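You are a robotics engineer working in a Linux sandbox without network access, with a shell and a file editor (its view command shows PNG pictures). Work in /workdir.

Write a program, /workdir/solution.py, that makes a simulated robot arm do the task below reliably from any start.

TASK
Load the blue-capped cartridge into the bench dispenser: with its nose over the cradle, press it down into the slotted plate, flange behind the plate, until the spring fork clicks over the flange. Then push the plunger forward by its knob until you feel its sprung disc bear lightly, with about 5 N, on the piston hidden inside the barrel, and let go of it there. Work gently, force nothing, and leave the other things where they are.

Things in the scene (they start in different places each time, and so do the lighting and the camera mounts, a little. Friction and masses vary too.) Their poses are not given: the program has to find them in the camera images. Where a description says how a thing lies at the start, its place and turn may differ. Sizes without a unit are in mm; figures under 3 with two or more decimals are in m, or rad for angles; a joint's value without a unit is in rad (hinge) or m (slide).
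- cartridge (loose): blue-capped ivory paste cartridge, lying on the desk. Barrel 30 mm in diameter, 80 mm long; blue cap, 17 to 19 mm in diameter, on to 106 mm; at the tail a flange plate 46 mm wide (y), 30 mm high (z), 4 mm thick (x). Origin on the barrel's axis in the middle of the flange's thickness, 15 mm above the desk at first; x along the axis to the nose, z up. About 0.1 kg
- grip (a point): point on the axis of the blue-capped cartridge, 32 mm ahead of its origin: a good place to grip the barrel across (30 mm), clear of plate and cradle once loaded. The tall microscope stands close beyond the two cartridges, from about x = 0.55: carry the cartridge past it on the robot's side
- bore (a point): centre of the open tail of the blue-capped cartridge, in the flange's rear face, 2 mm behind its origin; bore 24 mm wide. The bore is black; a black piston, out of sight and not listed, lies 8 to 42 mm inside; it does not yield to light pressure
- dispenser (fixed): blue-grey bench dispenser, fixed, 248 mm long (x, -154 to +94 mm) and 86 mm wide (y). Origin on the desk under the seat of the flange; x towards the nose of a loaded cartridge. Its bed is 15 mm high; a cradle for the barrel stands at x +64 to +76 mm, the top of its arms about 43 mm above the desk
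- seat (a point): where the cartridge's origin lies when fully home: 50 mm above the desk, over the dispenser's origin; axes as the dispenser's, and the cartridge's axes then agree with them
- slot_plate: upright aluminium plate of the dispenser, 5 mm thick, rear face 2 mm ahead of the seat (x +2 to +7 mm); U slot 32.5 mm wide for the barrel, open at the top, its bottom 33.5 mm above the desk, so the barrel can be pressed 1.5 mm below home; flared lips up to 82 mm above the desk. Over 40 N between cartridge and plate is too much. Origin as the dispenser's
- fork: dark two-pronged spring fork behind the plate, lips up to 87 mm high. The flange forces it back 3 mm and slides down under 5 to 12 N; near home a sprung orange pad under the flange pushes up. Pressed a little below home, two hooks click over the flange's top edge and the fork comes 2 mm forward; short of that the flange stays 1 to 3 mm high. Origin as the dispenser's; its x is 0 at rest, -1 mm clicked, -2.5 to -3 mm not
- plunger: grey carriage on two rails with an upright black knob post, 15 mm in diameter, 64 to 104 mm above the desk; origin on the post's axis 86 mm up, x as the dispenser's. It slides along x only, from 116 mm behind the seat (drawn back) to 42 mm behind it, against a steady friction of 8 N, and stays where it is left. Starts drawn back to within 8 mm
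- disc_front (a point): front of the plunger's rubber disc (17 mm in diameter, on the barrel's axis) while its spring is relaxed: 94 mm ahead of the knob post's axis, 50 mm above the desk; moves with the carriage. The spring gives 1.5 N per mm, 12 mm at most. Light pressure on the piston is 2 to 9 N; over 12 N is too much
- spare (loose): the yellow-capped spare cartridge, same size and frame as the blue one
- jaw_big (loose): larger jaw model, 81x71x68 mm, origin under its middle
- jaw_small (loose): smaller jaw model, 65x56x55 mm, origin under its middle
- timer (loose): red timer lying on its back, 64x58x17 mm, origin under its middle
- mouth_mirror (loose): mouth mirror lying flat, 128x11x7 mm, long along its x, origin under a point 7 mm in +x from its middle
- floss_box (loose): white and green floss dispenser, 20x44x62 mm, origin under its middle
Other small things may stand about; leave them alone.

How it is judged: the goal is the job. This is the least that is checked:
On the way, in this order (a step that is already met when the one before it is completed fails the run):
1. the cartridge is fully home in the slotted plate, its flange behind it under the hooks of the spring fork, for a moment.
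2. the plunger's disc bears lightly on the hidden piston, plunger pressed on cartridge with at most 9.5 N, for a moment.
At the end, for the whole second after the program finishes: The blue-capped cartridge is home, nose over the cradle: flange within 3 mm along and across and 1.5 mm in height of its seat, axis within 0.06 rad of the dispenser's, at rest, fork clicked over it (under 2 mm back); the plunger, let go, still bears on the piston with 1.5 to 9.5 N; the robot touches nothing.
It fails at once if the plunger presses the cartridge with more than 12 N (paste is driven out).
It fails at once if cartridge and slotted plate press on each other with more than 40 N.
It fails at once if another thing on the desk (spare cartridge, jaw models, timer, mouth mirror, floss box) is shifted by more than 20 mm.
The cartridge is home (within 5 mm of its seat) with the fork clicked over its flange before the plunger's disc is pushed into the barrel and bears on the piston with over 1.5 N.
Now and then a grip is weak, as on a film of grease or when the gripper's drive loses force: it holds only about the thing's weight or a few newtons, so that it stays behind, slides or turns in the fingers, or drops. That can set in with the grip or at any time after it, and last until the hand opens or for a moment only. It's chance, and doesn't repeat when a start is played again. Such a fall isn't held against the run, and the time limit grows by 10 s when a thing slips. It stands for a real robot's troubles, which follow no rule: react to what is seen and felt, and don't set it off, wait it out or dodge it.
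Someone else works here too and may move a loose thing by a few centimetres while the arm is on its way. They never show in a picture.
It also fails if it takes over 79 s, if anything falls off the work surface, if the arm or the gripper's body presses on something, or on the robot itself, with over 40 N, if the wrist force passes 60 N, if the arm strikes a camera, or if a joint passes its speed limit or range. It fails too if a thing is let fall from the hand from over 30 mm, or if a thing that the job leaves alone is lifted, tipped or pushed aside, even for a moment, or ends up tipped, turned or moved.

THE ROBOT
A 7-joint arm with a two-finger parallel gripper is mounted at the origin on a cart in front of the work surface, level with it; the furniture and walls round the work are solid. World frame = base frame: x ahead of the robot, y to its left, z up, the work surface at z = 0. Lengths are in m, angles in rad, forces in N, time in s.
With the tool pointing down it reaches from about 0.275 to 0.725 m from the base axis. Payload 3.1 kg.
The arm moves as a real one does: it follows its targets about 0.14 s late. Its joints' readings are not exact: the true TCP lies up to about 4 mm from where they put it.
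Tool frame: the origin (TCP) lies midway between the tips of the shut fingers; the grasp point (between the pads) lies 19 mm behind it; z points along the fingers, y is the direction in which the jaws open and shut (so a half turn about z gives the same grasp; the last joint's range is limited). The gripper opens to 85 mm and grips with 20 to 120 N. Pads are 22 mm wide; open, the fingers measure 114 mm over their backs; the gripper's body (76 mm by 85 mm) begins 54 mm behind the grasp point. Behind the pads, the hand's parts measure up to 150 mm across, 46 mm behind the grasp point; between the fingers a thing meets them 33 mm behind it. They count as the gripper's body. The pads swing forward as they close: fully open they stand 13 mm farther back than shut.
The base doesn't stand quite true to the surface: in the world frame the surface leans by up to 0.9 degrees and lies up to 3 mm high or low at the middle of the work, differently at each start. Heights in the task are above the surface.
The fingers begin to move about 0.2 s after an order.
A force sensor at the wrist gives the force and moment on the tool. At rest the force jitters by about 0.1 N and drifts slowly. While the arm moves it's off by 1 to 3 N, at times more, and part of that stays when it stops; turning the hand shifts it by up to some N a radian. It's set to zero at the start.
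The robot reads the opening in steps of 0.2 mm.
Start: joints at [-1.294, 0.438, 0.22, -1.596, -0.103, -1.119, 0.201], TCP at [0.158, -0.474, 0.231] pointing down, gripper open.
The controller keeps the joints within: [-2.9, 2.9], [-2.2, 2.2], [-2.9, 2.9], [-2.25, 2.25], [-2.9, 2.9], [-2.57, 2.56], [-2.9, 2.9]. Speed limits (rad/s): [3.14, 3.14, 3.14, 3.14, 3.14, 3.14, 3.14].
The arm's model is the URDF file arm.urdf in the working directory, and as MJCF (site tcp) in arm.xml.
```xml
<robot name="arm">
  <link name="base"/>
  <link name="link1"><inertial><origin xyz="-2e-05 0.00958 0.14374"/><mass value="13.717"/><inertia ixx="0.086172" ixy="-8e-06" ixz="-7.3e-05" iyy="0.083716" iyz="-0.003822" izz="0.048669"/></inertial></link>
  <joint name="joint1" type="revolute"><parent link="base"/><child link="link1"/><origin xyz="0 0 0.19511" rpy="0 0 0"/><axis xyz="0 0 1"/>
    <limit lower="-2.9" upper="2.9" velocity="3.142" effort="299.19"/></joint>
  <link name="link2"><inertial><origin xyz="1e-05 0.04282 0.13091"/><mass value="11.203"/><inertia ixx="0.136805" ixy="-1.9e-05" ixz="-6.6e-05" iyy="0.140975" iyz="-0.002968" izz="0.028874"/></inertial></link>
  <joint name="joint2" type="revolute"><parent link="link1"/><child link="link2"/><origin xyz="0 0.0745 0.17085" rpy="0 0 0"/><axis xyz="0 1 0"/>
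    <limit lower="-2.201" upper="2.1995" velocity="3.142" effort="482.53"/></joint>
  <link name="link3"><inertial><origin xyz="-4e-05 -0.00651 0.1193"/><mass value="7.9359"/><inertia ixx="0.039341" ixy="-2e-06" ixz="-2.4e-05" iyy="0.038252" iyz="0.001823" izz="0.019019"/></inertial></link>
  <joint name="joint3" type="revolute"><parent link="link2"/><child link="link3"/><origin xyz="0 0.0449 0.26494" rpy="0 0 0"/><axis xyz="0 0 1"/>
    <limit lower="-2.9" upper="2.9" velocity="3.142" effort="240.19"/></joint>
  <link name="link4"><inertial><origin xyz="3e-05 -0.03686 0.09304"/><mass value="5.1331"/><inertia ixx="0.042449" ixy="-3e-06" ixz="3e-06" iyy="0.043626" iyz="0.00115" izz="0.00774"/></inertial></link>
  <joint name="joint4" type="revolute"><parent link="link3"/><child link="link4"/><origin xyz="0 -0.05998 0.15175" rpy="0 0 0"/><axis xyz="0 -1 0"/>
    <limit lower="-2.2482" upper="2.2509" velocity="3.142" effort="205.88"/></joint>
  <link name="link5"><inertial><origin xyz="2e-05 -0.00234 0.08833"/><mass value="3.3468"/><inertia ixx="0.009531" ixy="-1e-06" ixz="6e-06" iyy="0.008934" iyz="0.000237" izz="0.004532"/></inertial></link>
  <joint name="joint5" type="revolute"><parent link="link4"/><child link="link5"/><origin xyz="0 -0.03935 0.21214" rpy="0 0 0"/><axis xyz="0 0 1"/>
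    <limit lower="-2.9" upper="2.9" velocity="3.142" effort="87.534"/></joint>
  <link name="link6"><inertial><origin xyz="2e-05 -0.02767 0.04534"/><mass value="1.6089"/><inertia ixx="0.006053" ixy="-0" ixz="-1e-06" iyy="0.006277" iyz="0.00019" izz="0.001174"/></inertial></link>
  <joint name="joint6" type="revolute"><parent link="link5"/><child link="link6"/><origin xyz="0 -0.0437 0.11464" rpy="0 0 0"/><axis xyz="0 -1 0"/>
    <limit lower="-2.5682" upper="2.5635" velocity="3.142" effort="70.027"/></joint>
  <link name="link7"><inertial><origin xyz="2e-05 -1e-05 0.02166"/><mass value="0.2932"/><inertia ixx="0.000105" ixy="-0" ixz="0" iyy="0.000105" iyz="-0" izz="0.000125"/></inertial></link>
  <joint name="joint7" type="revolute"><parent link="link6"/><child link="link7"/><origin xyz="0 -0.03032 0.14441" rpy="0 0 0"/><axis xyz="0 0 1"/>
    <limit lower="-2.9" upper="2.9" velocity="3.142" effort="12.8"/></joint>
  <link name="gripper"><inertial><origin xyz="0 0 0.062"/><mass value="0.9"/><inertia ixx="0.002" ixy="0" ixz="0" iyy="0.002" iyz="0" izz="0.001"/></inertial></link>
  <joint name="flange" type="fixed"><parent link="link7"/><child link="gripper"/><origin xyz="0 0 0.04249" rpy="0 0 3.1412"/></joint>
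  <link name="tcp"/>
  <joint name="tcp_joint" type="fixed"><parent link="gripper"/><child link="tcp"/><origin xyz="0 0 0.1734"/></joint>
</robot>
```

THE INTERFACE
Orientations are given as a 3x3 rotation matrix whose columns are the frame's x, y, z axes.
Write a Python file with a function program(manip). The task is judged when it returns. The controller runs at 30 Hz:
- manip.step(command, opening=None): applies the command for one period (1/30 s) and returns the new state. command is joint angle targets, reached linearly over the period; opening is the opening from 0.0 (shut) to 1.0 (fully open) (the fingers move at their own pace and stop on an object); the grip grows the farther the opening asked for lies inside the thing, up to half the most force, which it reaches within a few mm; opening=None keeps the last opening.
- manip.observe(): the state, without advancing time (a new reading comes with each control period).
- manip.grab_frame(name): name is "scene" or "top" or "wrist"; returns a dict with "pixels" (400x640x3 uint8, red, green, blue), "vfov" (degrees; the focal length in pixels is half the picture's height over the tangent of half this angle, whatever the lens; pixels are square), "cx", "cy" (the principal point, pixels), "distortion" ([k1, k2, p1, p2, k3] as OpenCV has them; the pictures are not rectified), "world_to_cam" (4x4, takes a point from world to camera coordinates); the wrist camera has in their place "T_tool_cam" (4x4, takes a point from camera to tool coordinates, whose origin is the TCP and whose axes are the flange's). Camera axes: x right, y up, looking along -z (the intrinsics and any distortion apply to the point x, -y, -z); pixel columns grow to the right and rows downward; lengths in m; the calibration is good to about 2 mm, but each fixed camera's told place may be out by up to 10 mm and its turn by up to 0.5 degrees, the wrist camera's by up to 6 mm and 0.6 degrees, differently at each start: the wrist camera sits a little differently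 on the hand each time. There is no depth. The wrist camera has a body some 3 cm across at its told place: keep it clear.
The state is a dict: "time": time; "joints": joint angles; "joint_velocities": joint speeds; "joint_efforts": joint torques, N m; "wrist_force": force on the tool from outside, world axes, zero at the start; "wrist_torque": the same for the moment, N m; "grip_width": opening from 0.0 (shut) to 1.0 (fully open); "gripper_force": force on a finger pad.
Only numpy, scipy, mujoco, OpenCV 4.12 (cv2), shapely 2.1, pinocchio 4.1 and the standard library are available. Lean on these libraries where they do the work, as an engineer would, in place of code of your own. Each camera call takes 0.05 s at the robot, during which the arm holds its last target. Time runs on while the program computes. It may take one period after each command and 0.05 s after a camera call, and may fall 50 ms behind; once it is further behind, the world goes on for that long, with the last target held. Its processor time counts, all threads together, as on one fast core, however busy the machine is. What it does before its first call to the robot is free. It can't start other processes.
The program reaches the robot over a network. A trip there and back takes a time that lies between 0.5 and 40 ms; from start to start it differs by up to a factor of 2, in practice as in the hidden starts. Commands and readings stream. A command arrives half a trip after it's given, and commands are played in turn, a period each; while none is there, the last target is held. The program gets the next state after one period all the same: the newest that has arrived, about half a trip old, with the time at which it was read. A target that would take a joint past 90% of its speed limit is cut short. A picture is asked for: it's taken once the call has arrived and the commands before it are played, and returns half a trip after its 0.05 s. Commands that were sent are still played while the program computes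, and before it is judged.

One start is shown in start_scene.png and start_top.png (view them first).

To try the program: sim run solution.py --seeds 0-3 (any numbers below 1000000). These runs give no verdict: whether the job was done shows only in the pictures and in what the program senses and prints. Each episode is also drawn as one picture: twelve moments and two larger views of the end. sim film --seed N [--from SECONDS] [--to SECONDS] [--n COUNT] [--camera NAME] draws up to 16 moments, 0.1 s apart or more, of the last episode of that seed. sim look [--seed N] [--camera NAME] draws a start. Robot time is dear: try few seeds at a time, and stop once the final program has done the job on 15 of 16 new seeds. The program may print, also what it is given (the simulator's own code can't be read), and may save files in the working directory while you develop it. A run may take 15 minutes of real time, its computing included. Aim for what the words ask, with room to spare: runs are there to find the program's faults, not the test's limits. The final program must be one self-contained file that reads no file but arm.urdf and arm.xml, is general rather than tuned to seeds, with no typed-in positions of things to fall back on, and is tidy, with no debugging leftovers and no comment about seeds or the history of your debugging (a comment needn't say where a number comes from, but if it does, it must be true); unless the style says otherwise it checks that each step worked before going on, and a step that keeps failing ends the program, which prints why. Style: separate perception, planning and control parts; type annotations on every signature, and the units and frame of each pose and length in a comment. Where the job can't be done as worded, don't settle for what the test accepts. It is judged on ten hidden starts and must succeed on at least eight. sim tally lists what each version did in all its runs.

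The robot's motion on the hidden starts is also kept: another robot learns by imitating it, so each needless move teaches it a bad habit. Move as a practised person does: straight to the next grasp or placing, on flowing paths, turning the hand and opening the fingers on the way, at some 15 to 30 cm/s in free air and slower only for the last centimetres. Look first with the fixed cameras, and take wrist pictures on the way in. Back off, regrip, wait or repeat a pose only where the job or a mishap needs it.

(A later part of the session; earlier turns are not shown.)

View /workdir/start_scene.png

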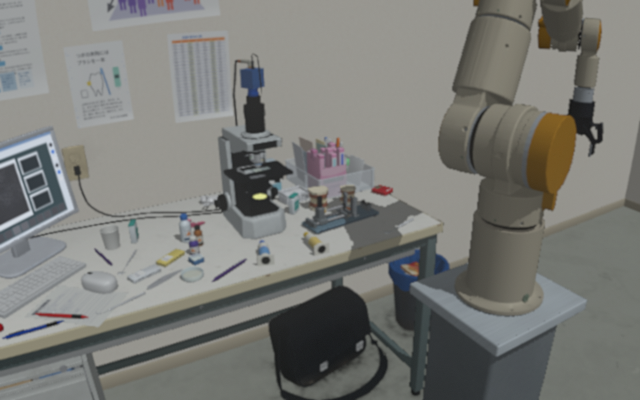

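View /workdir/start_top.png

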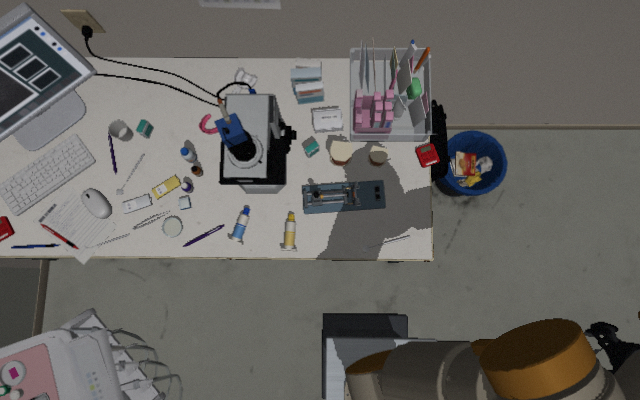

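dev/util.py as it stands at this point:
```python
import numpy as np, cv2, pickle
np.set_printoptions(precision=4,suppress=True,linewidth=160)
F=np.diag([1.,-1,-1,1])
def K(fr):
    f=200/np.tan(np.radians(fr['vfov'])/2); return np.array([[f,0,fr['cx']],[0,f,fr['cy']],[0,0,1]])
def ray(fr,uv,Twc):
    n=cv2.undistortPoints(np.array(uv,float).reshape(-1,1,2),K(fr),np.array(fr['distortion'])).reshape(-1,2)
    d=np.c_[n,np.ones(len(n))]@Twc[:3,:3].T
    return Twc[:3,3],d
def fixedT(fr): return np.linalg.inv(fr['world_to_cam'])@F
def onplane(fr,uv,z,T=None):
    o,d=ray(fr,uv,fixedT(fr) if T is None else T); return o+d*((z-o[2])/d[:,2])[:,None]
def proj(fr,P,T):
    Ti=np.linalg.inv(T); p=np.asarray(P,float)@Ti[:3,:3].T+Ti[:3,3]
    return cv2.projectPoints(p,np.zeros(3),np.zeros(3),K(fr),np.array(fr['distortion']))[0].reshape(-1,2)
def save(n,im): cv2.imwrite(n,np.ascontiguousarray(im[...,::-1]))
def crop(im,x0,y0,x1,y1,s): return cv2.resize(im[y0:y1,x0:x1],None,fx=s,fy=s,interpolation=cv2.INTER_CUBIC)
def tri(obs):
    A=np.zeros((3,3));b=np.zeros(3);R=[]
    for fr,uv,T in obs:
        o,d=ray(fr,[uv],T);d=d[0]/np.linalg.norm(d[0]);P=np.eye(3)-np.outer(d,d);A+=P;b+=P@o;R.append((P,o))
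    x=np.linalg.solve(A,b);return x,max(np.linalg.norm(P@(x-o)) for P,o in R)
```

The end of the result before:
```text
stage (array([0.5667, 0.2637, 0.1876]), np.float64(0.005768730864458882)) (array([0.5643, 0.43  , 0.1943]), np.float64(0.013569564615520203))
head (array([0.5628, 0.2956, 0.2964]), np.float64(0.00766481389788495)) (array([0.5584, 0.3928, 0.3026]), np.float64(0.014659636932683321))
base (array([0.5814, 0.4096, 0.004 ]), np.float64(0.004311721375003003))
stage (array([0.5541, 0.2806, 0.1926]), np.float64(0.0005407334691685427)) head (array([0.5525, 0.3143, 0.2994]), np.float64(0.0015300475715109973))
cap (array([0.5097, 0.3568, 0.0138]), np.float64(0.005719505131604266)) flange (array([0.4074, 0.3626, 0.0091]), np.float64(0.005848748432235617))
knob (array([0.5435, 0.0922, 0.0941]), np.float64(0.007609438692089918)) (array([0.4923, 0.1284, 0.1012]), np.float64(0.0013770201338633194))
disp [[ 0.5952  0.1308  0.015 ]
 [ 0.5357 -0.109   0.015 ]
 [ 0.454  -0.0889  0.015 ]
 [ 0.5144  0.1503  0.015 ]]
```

```bash
cd /workdir; cat > dev/base.py <<'E'
import numpy as np, mujoco, pickle
from scipy.spatial.transform import Rotation as Rot
M=mujoco.MjModel.from_xml_path('/workdir/arm.xml');D=mujoco.MjData(M)
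def fk(q):
    D.qpos[:]=q;mujoco.mj_kinematics(M,D);T=np.eye(4);T[:3,:3]=D.site_xmat[0].reshape(3,3);T[:3,3]=D.site_xpos[0];return T
def ik(T,q):
    q=q.copy();J=np.zeros((6,7))
    for i in range(30):
        C=fk(q);mujoco.mj_comPos(M,D);mujoco.mj_jacSite(M,D,J[:3],J[3:],0)
        e=np.r_[T[:3,3]-C[:3,3],Rot.from_matrix(T[:3,:3]@C[:3,:3].T).as_rotvec()]
        if np.abs(e).max()<1e-6:break
        W=np.diag([1,1,.1,1,1,1,1]);q+=W@J.T@np.linalg.solve(J@W@J.T+1e-6*np.eye(6),e)
    return q
def pose(p,yaw,pitch=0,roll=0):
    T=np.eye(4);T[:3,:3]=Rot.from_euler('ZYX',[yaw,pitch,np.pi+roll]).as_matrix();T[:3,3]=p;return T
class R:
    def __init__(s,m):
        s.m=m;s.q=m.observe()['joints'].copy();T=fk(s.q);s.v=np.r_[T[:3,3],np.arctan2(T[1,0],T[0,0]),0,0];s.log=[];s.pics=[]
    def step(s,o=None):
        st=s.m.step(s.q,o);s.log.append((s.q.copy(),st));return st
    def go(s,p,yaw,pitch=0,roll=0,o=None,speed=.2):
        v=np.r_[p,yaw,pitch,roll];n=int(30*max(1.5*np.linalg.norm(v[:3]-s.v[:3])/speed,1.2*np.abs(v[3:]-s.v[3:]).max(),.4));v0=s.v
        for i in range(1,n+1):
            u=i/n;u=u*u*(3-2*u);w=v0+(v-v0)*u;s.q=ik(pose(w[:3],*w[3:]),s.q);s.step(o)
        s.v=v
    def wait(s,t,o=None):
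        for i in range(int(t*30)):s.step(o)
    def pic(s,name='wrist',tag=''):
        a=s.m.observe();f=s.m.grab_frame(name);b=s.m.observe();f.update(a=a,b=b,name=name,tag=tag,qc=s.q.copy());s.pics.append(f);return f
    def dump(s,n):pickle.dump((s.log,s.pics),open(f'/workdir/data/{n}.pkl','wb'))
E
cat dev/base.py > dev/survey.py; cat >> dev/survey.py <<'E'
def program(m):
    r=R(m);r.pic('top');r.pic('scene');r.pic()
    O=np.array([.517,.017,0]);th=np.arctan2(-.979,.205);Rz=Rot.from_euler('z',th).as_matrix();P=lambda *a:O+Rz@np.array(a)
    Y=th+np.pi
    r.go([.42,-.2,.23],0);r.go(P(.03,0,.2),Y)
    def v(p,*a,**k):r.go(p,*a,**k);r.wait(.6);r.pic()
    v(P(.03,0,.2),Y);v(P(.032,0,.125),Y);v(P(.045,0,.08),Y);v(P(.03,0,.125),Y)
    v(P(-.03,0,.13),Y);v(P(.0,.06,.13),Y);v(P(.0,-.06,.13),Y)
    v(P(.0,-.03,.135),Y-np.pi/2);v(P(.0,-.04,.135),Y-np.pi/2,.45);v(P(-.08,-.04,.135),Y-np.pi/2,.45);v(P(0,-.02,.135),Y-np.pi/2,-.4)
    v(P(-.02,0,.135),Y-np.pi);v(P(.02,0,.125),Y-np.pi,.45)
    r.go(P(0,0,.16),Y);v(P(-.02,0,.135),Y,.4)
    cy=np.radians(-30)+np.pi
    v([.45,.30,.17],cy);v([.465,.30,.09],cy);v([.475,.293,.045],cy)
    for o in(.6,.35,0):r.wait(.9,o);r.pic()
    r.dump('survey1')
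E
sim run dev/survey.py --seeds 1
```

```text
seed 1: ran (38.31 s, 0.17 s of it while the program computed)
  peaks (forces smoothed over 0.04 s; joint_speed as a share of its limit): {'wrist_N': 2.3, 'joint_speed': 0.64}
seed 1 drawn, picture: /workdir/pics/film_3_1.png
1 run
```

```bash
cd /workdir/dev; python3 - <<'E'
from util import *
log,pics=pickle.load(open('../data/survey1.pkl','rb'))
w=[p for p in pics if p['name']=='wrist'];print(len(w))
for k in range(0,len(w),6):
    ims=[p['pixels'] for p in w[k:k+6]];ims+=[ims[0]*0]*(6-len(ims))
    save(f'../pics/m{k//6}.png',np.vstack([np.hstack(ims[i:i+2]) for i in (0,2,4)]))
from base import fk
for p in w: print(p['a']['time'],p['b']['time'],(fk(p['b']['joints'])-fk(p['qc']))[:3,3]*1000,p['qc'],p['b']['wrist_force'],p['b']['grip_width'])
E
```

View /workdir/pics/m0.png

View /workdir/pics/m1.png

View /workdir/pics/m2.png

View /workdir/pics/film_3_1.png

```text
21
0.2417 0.3167 [-0.0881 -0.0709  0.0874] [-1.2937  0.4453  0.2205 -1.6017 -0.1017 -1.1193  0.2013] [-0.1628  0.1677  0.312 ] 0.9993442622950818
6.2167 6.2917 [-0.0696 -0.1869 -0.2109] [-0.1713  0.4855  0.369  -1.6242 -0.1933 -1.068  -1.5245] [-2.8819  3.9016  0.2673] 0.9993442622950818
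7.425 7.5083 [0.1732 0.107  0.1785] [-0.1704  0.5876  0.3611 -1.72   -0.2568 -0.8808 -1.477 ] [-2.9668  3.706   0.3272] 0.9993442622950818
8.5083 8.5917 [-0.0963  0.2328 -0.3679] [-0.1911  0.6661  0.3551 -1.7494 -0.3099 -0.7816 -1.4607] [-2.7591  4.0219  0.221 ] 0.9993442622950818
9.5917 9.6667 [-0.0155 -0.2889  0.1665] [-0.1668  0.5867  0.3612 -1.7218 -0.2566 -0.8799 -1.4731] [-2.5171  3.9825  0.1494] 0.9993442622950818
10.7 10.7833 [-0.1163  1.1245 -0.2814] [-0.0544  0.5597  0.3612 -1.7544 -0.2475 -0.8723 -1.3603] [-2.4312  4.3392 -0.063 ] 0.9993442622950818
11.8833 11.9667 [-0.1437  0.0699  0.0968] [-0.0873  0.6822  0.374  -1.5108 -0.277  -1.0012 -1.4163] [-2.5475  3.5161  0.0011] 0.9993442622950818
13.4333 13.5083 [ 0.1745  0.055  -0.0297] [-0.1322  0.4623  0.351  -1.9409 -0.2209 -0.7754 -1.4333] [-2.5498  3.9878  0.4592] 0.9993442622950818
15.975 16.0583 [-0.0052  0.0968  0.0159] [-0.0642  0.5238  0.2782 -1.8022 -0.1853 -0.8411  0.0965] [ 0.1549  2.9709 -0.1267] 0.9993442622950818
17.1917 17.275 [-0.4877 -0.0412 -0.6015] [-0.0139  0.8576  0.313  -1.2393 -0.2164 -1.5318  0.1024] [ 0.8655  3.3732 -0.9085] 0.9993442622950818
18.475 18.55 [-0.0568  0.4265  0.0873] [ 0.1097  0.8422  0.3163 -1.2597 -0.1602 -1.5186  0.2169] [ 0.8491  3.0271 -0.7926] 0.9993442622950818
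20.15 20.2333 [7.2464 0.8101 4.5729] [-0.0655  0.3825  0.2038 -2.2572 -0.3292 -0.1164  0.2222] [-0.3835  3.2568  0.7091] 0.9993442622950818
22.7 22.7833 [-0.4877 -0.215  -0.8414] [ 0.1437  0.6378  0.0503 -1.6021 -0.0382 -0.9026  1.5725] [-0.3726  0.0185  0.3149] 0.9993442622950818
23.9167 23.9917 [0.2344 0.1056 0.5443] [-0.2516  0.8019  0.108  -1.3241  0.3628 -1.2142  1.0335] [-0.0282 -0.3485 -1.2628] 0.9993442622950818
28.825 28.9083 [ 0.4414 -0.8341  0.3084] [ 0.323   0.6485  0.1519 -1.7789 -0.6163 -0.9234 -0.8989] [-2.6601  4.3008 -1.0242] 0.9993442622950818
31.5417 31.625 [-0.0429 -0.051   0.016 ] [ 0.5243  0.5849  0.2536 -1.5514 -0.1627 -1.0261 -1.7957] [-3.8493  2.0861  0.0728] 0.9993442622950818
32.825 32.9 [-0.2536  0.0509 -0.4139] [ 0.512   0.7211  0.2492 -1.5847 -0.2159 -0.863  -1.7751] [-3.9132  2.5404  0.3408] 0.9993442622950818
33.9 33.9833 [-0.4182 -0.7409 -0.8783] [ 0.4934  0.8025  0.2457 -1.5928 -0.2519 -0.7776 -1.7703] [-3.7443  2.2136 -0.0097] 0.9993442622950818
34.8833 34.9667 [ 0.0814 -0.276  -0.1191] [ 0.4934  0.8025  0.2457 -1.5928 -0.2519 -0.7776 -1.7703] [-3.712   2.1626  0.2347] 0.5999999999999999
35.8667 35.9417 [ 0.1005 -0.3222 -0.1177] [ 0.4934  0.8025  0.2457 -1.5928 -0.2519 -0.7776 -1.7703] [-3.876   2.3686  0.3485] 0.3501639344262295
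36.8417 36.925 [ 0.0812 -0.3049 -0.1148] [ 0.4934  0.8025  0.2457 -1.5928 -0.2519 -0.7776 -1.7703] [-3.7105  2.1699  0.2527] 0.0
```

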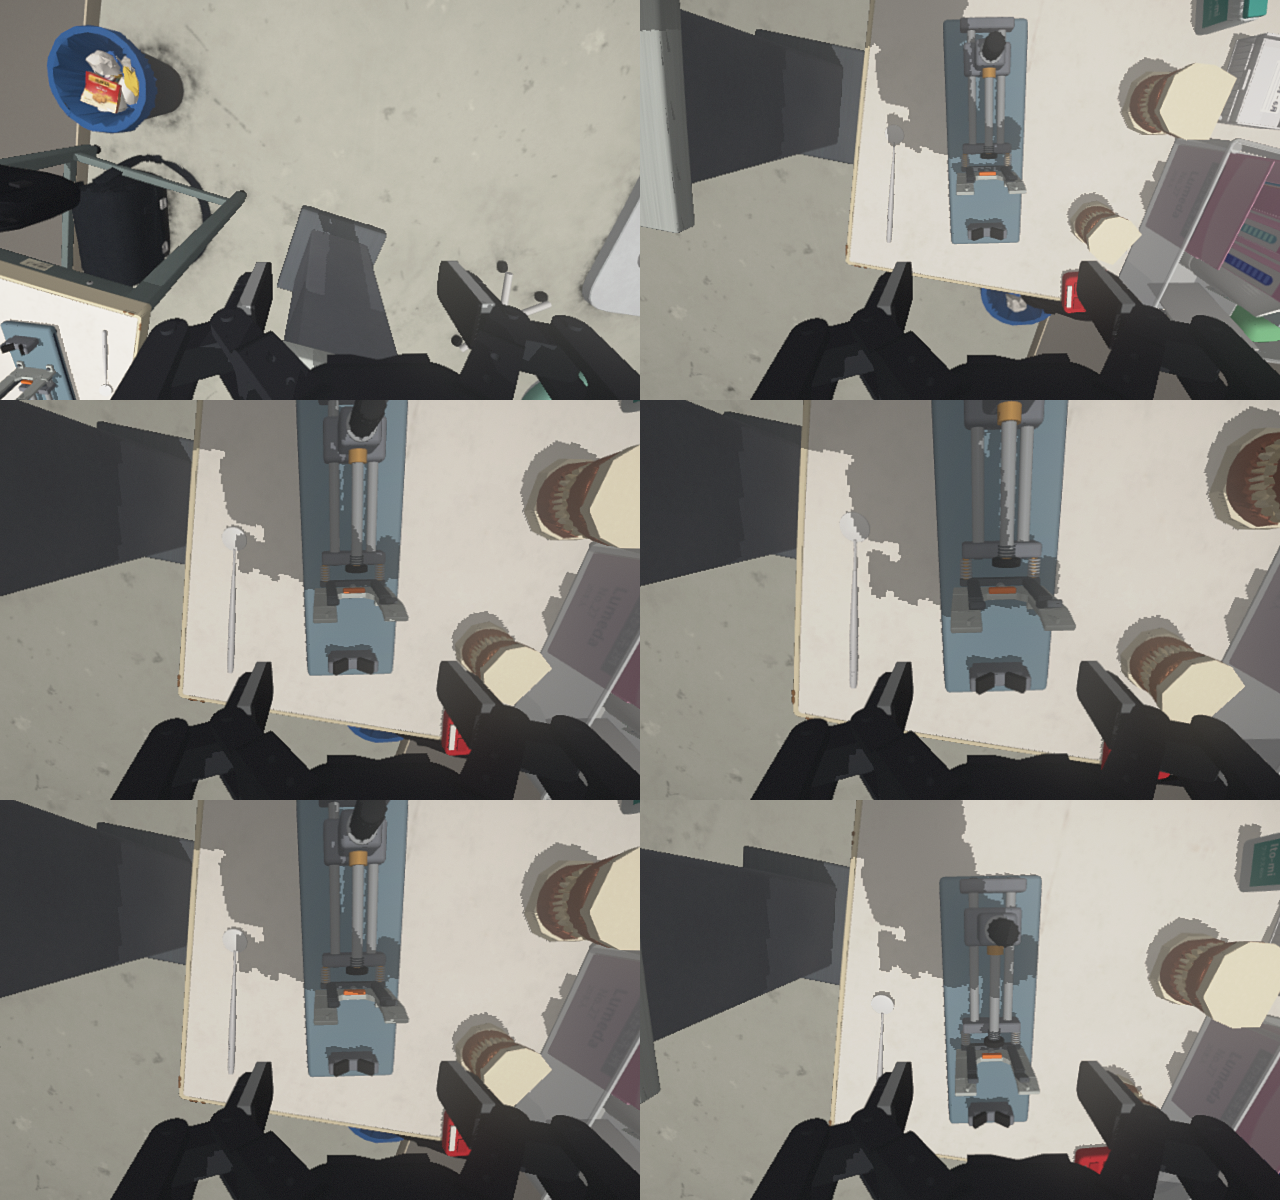

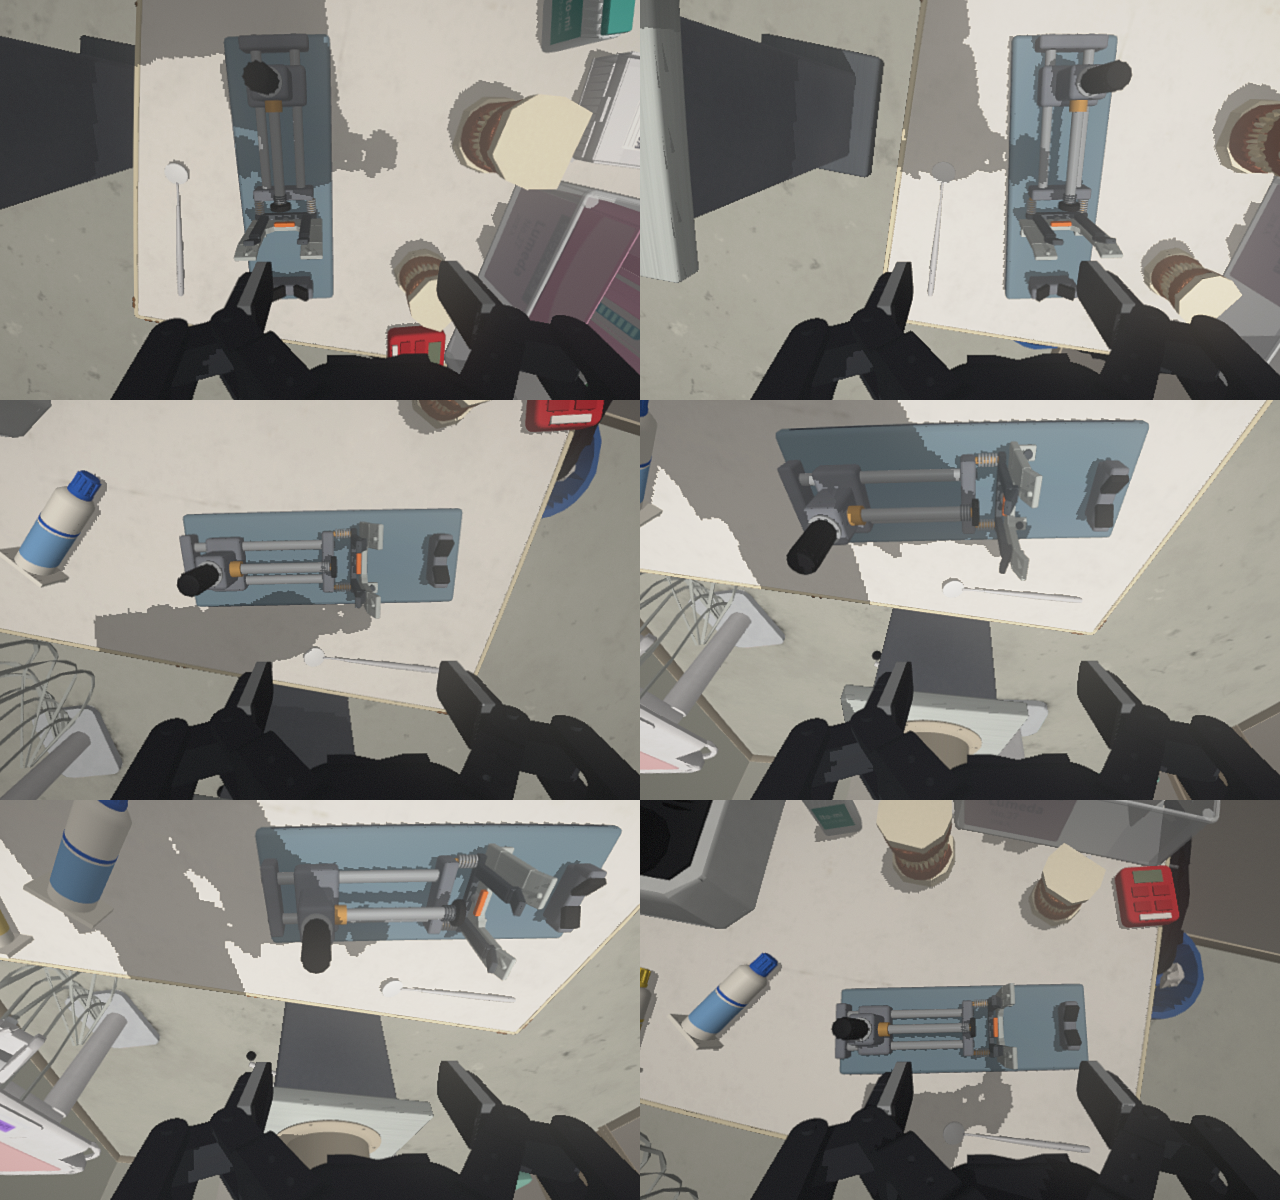

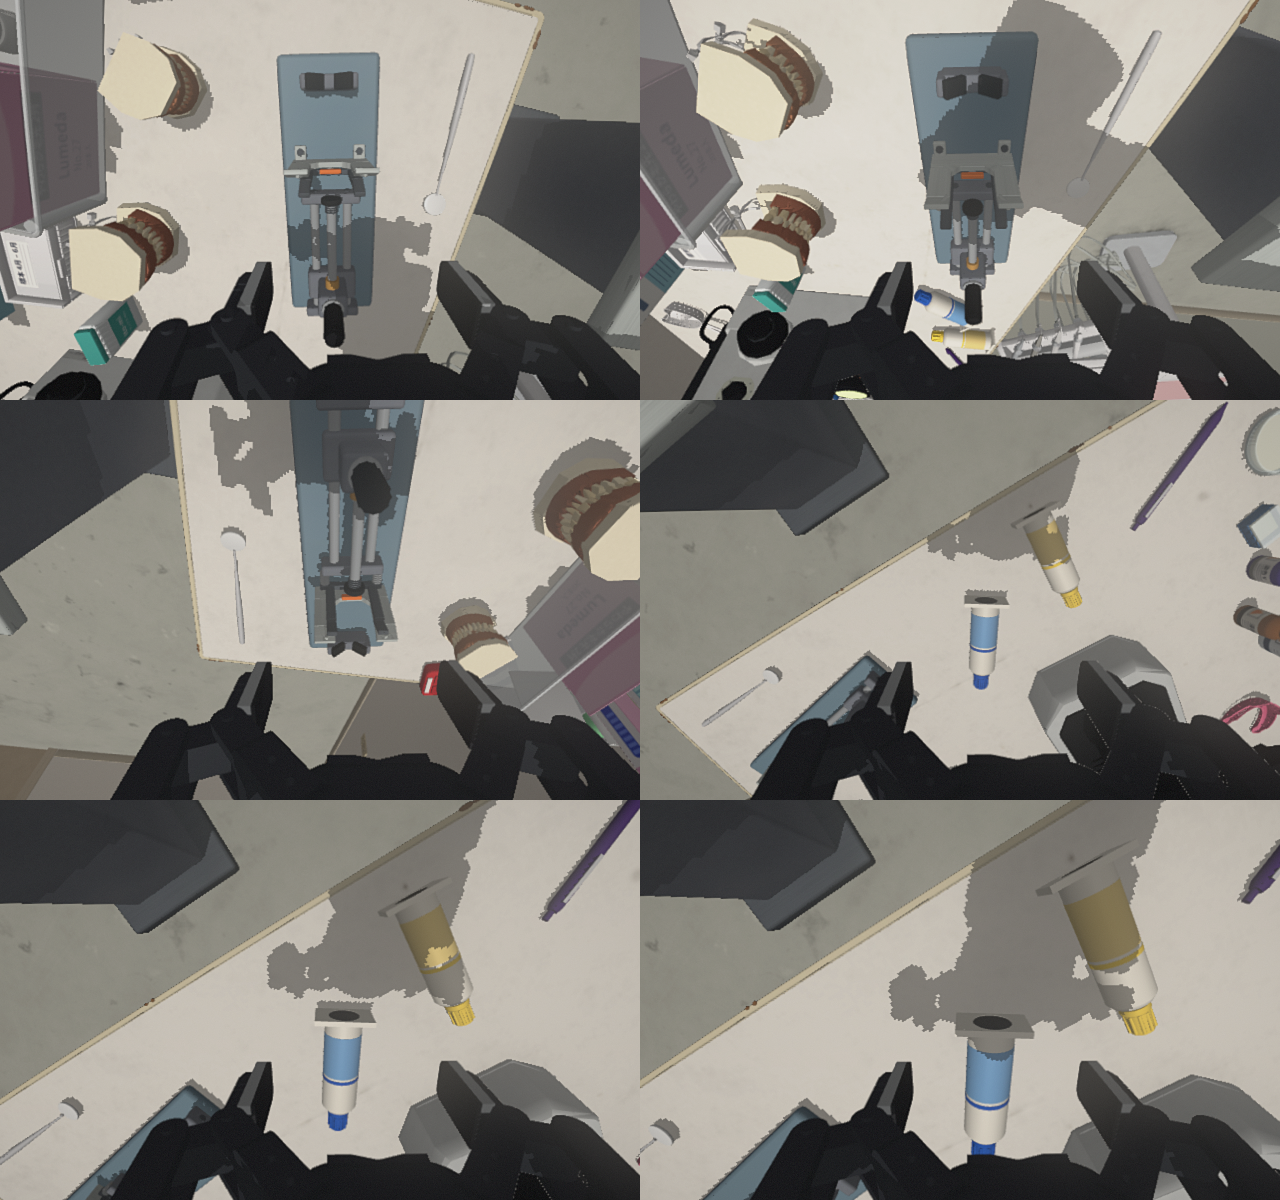

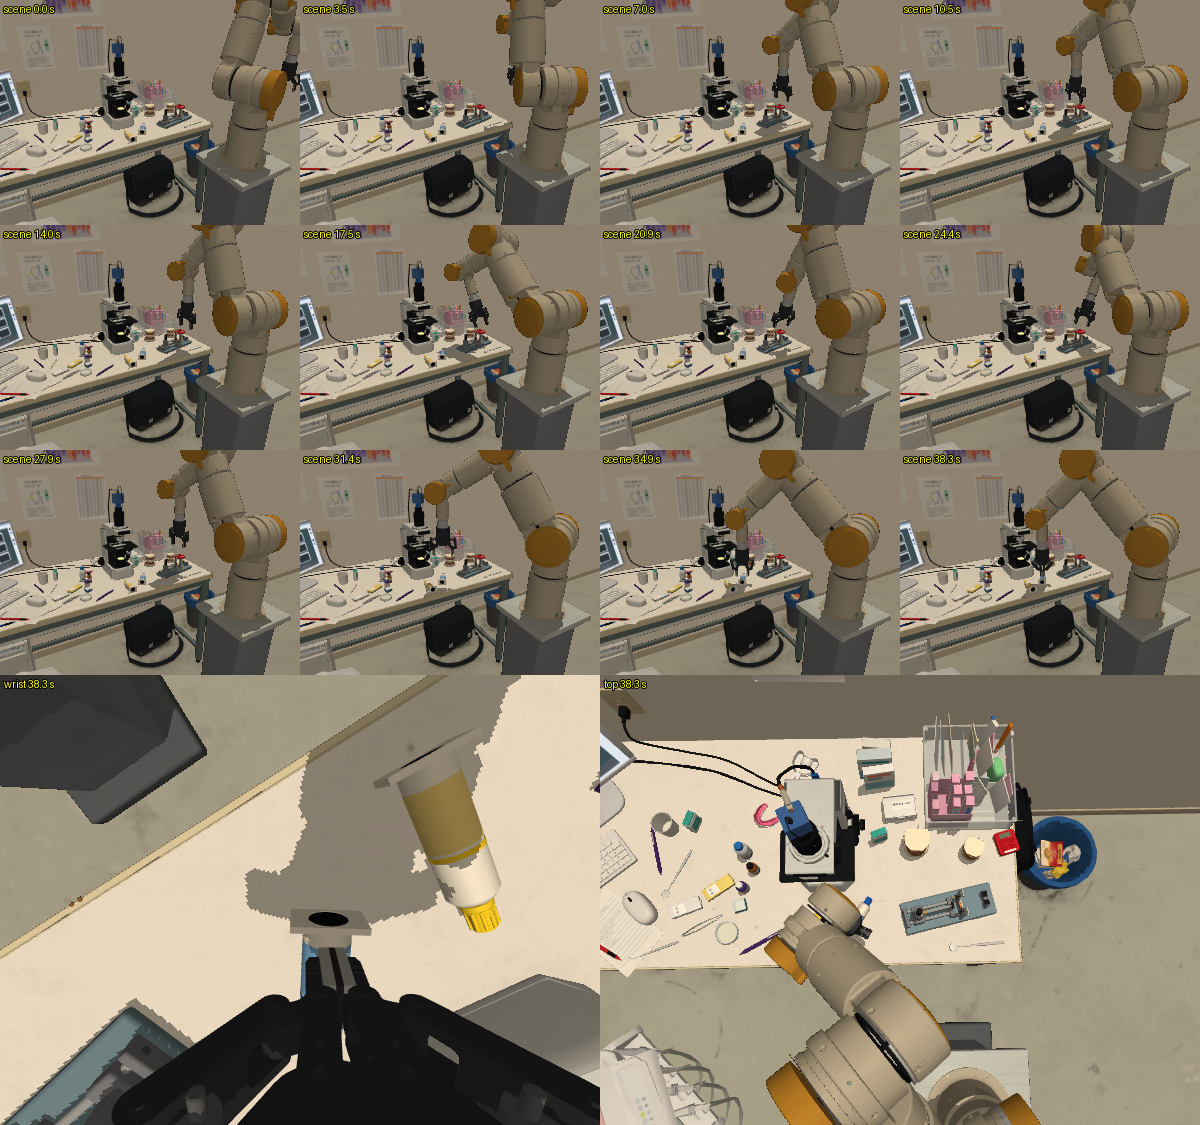

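```bash
cd /workdir/dev; python3 - <<'E'
from util import *
log,pics=pickle.load(open('../data/survey1.pkl','rb'))
w=[p['pixels'] for p in pics if p['name']=='wrist']
g=lambda im:(255*(im/255.)**.7).astype(np.uint8)
save('../pics/t.png',g(np.vstack([np.hstack([crop(w[3],295,130,445,300,5),crop(w[10],420,25,570,195,5)]),np.hstack([crop(w[12],255,45,405,215,5),crop(w[13],260,55,410,225,5)])])))
save('../pics/s.png',g(np.vstack([np.hstack([crop(w[17],280,200,430,370,5),crop(w[8],0,55,150,225,5)]),np.hstack([crop(w[16],180,240,330,390,5),crop(w[16],410,240,560,390,5)])])))
E
```

View /workdir/pics/t.png

View /workdir/pics/s.png

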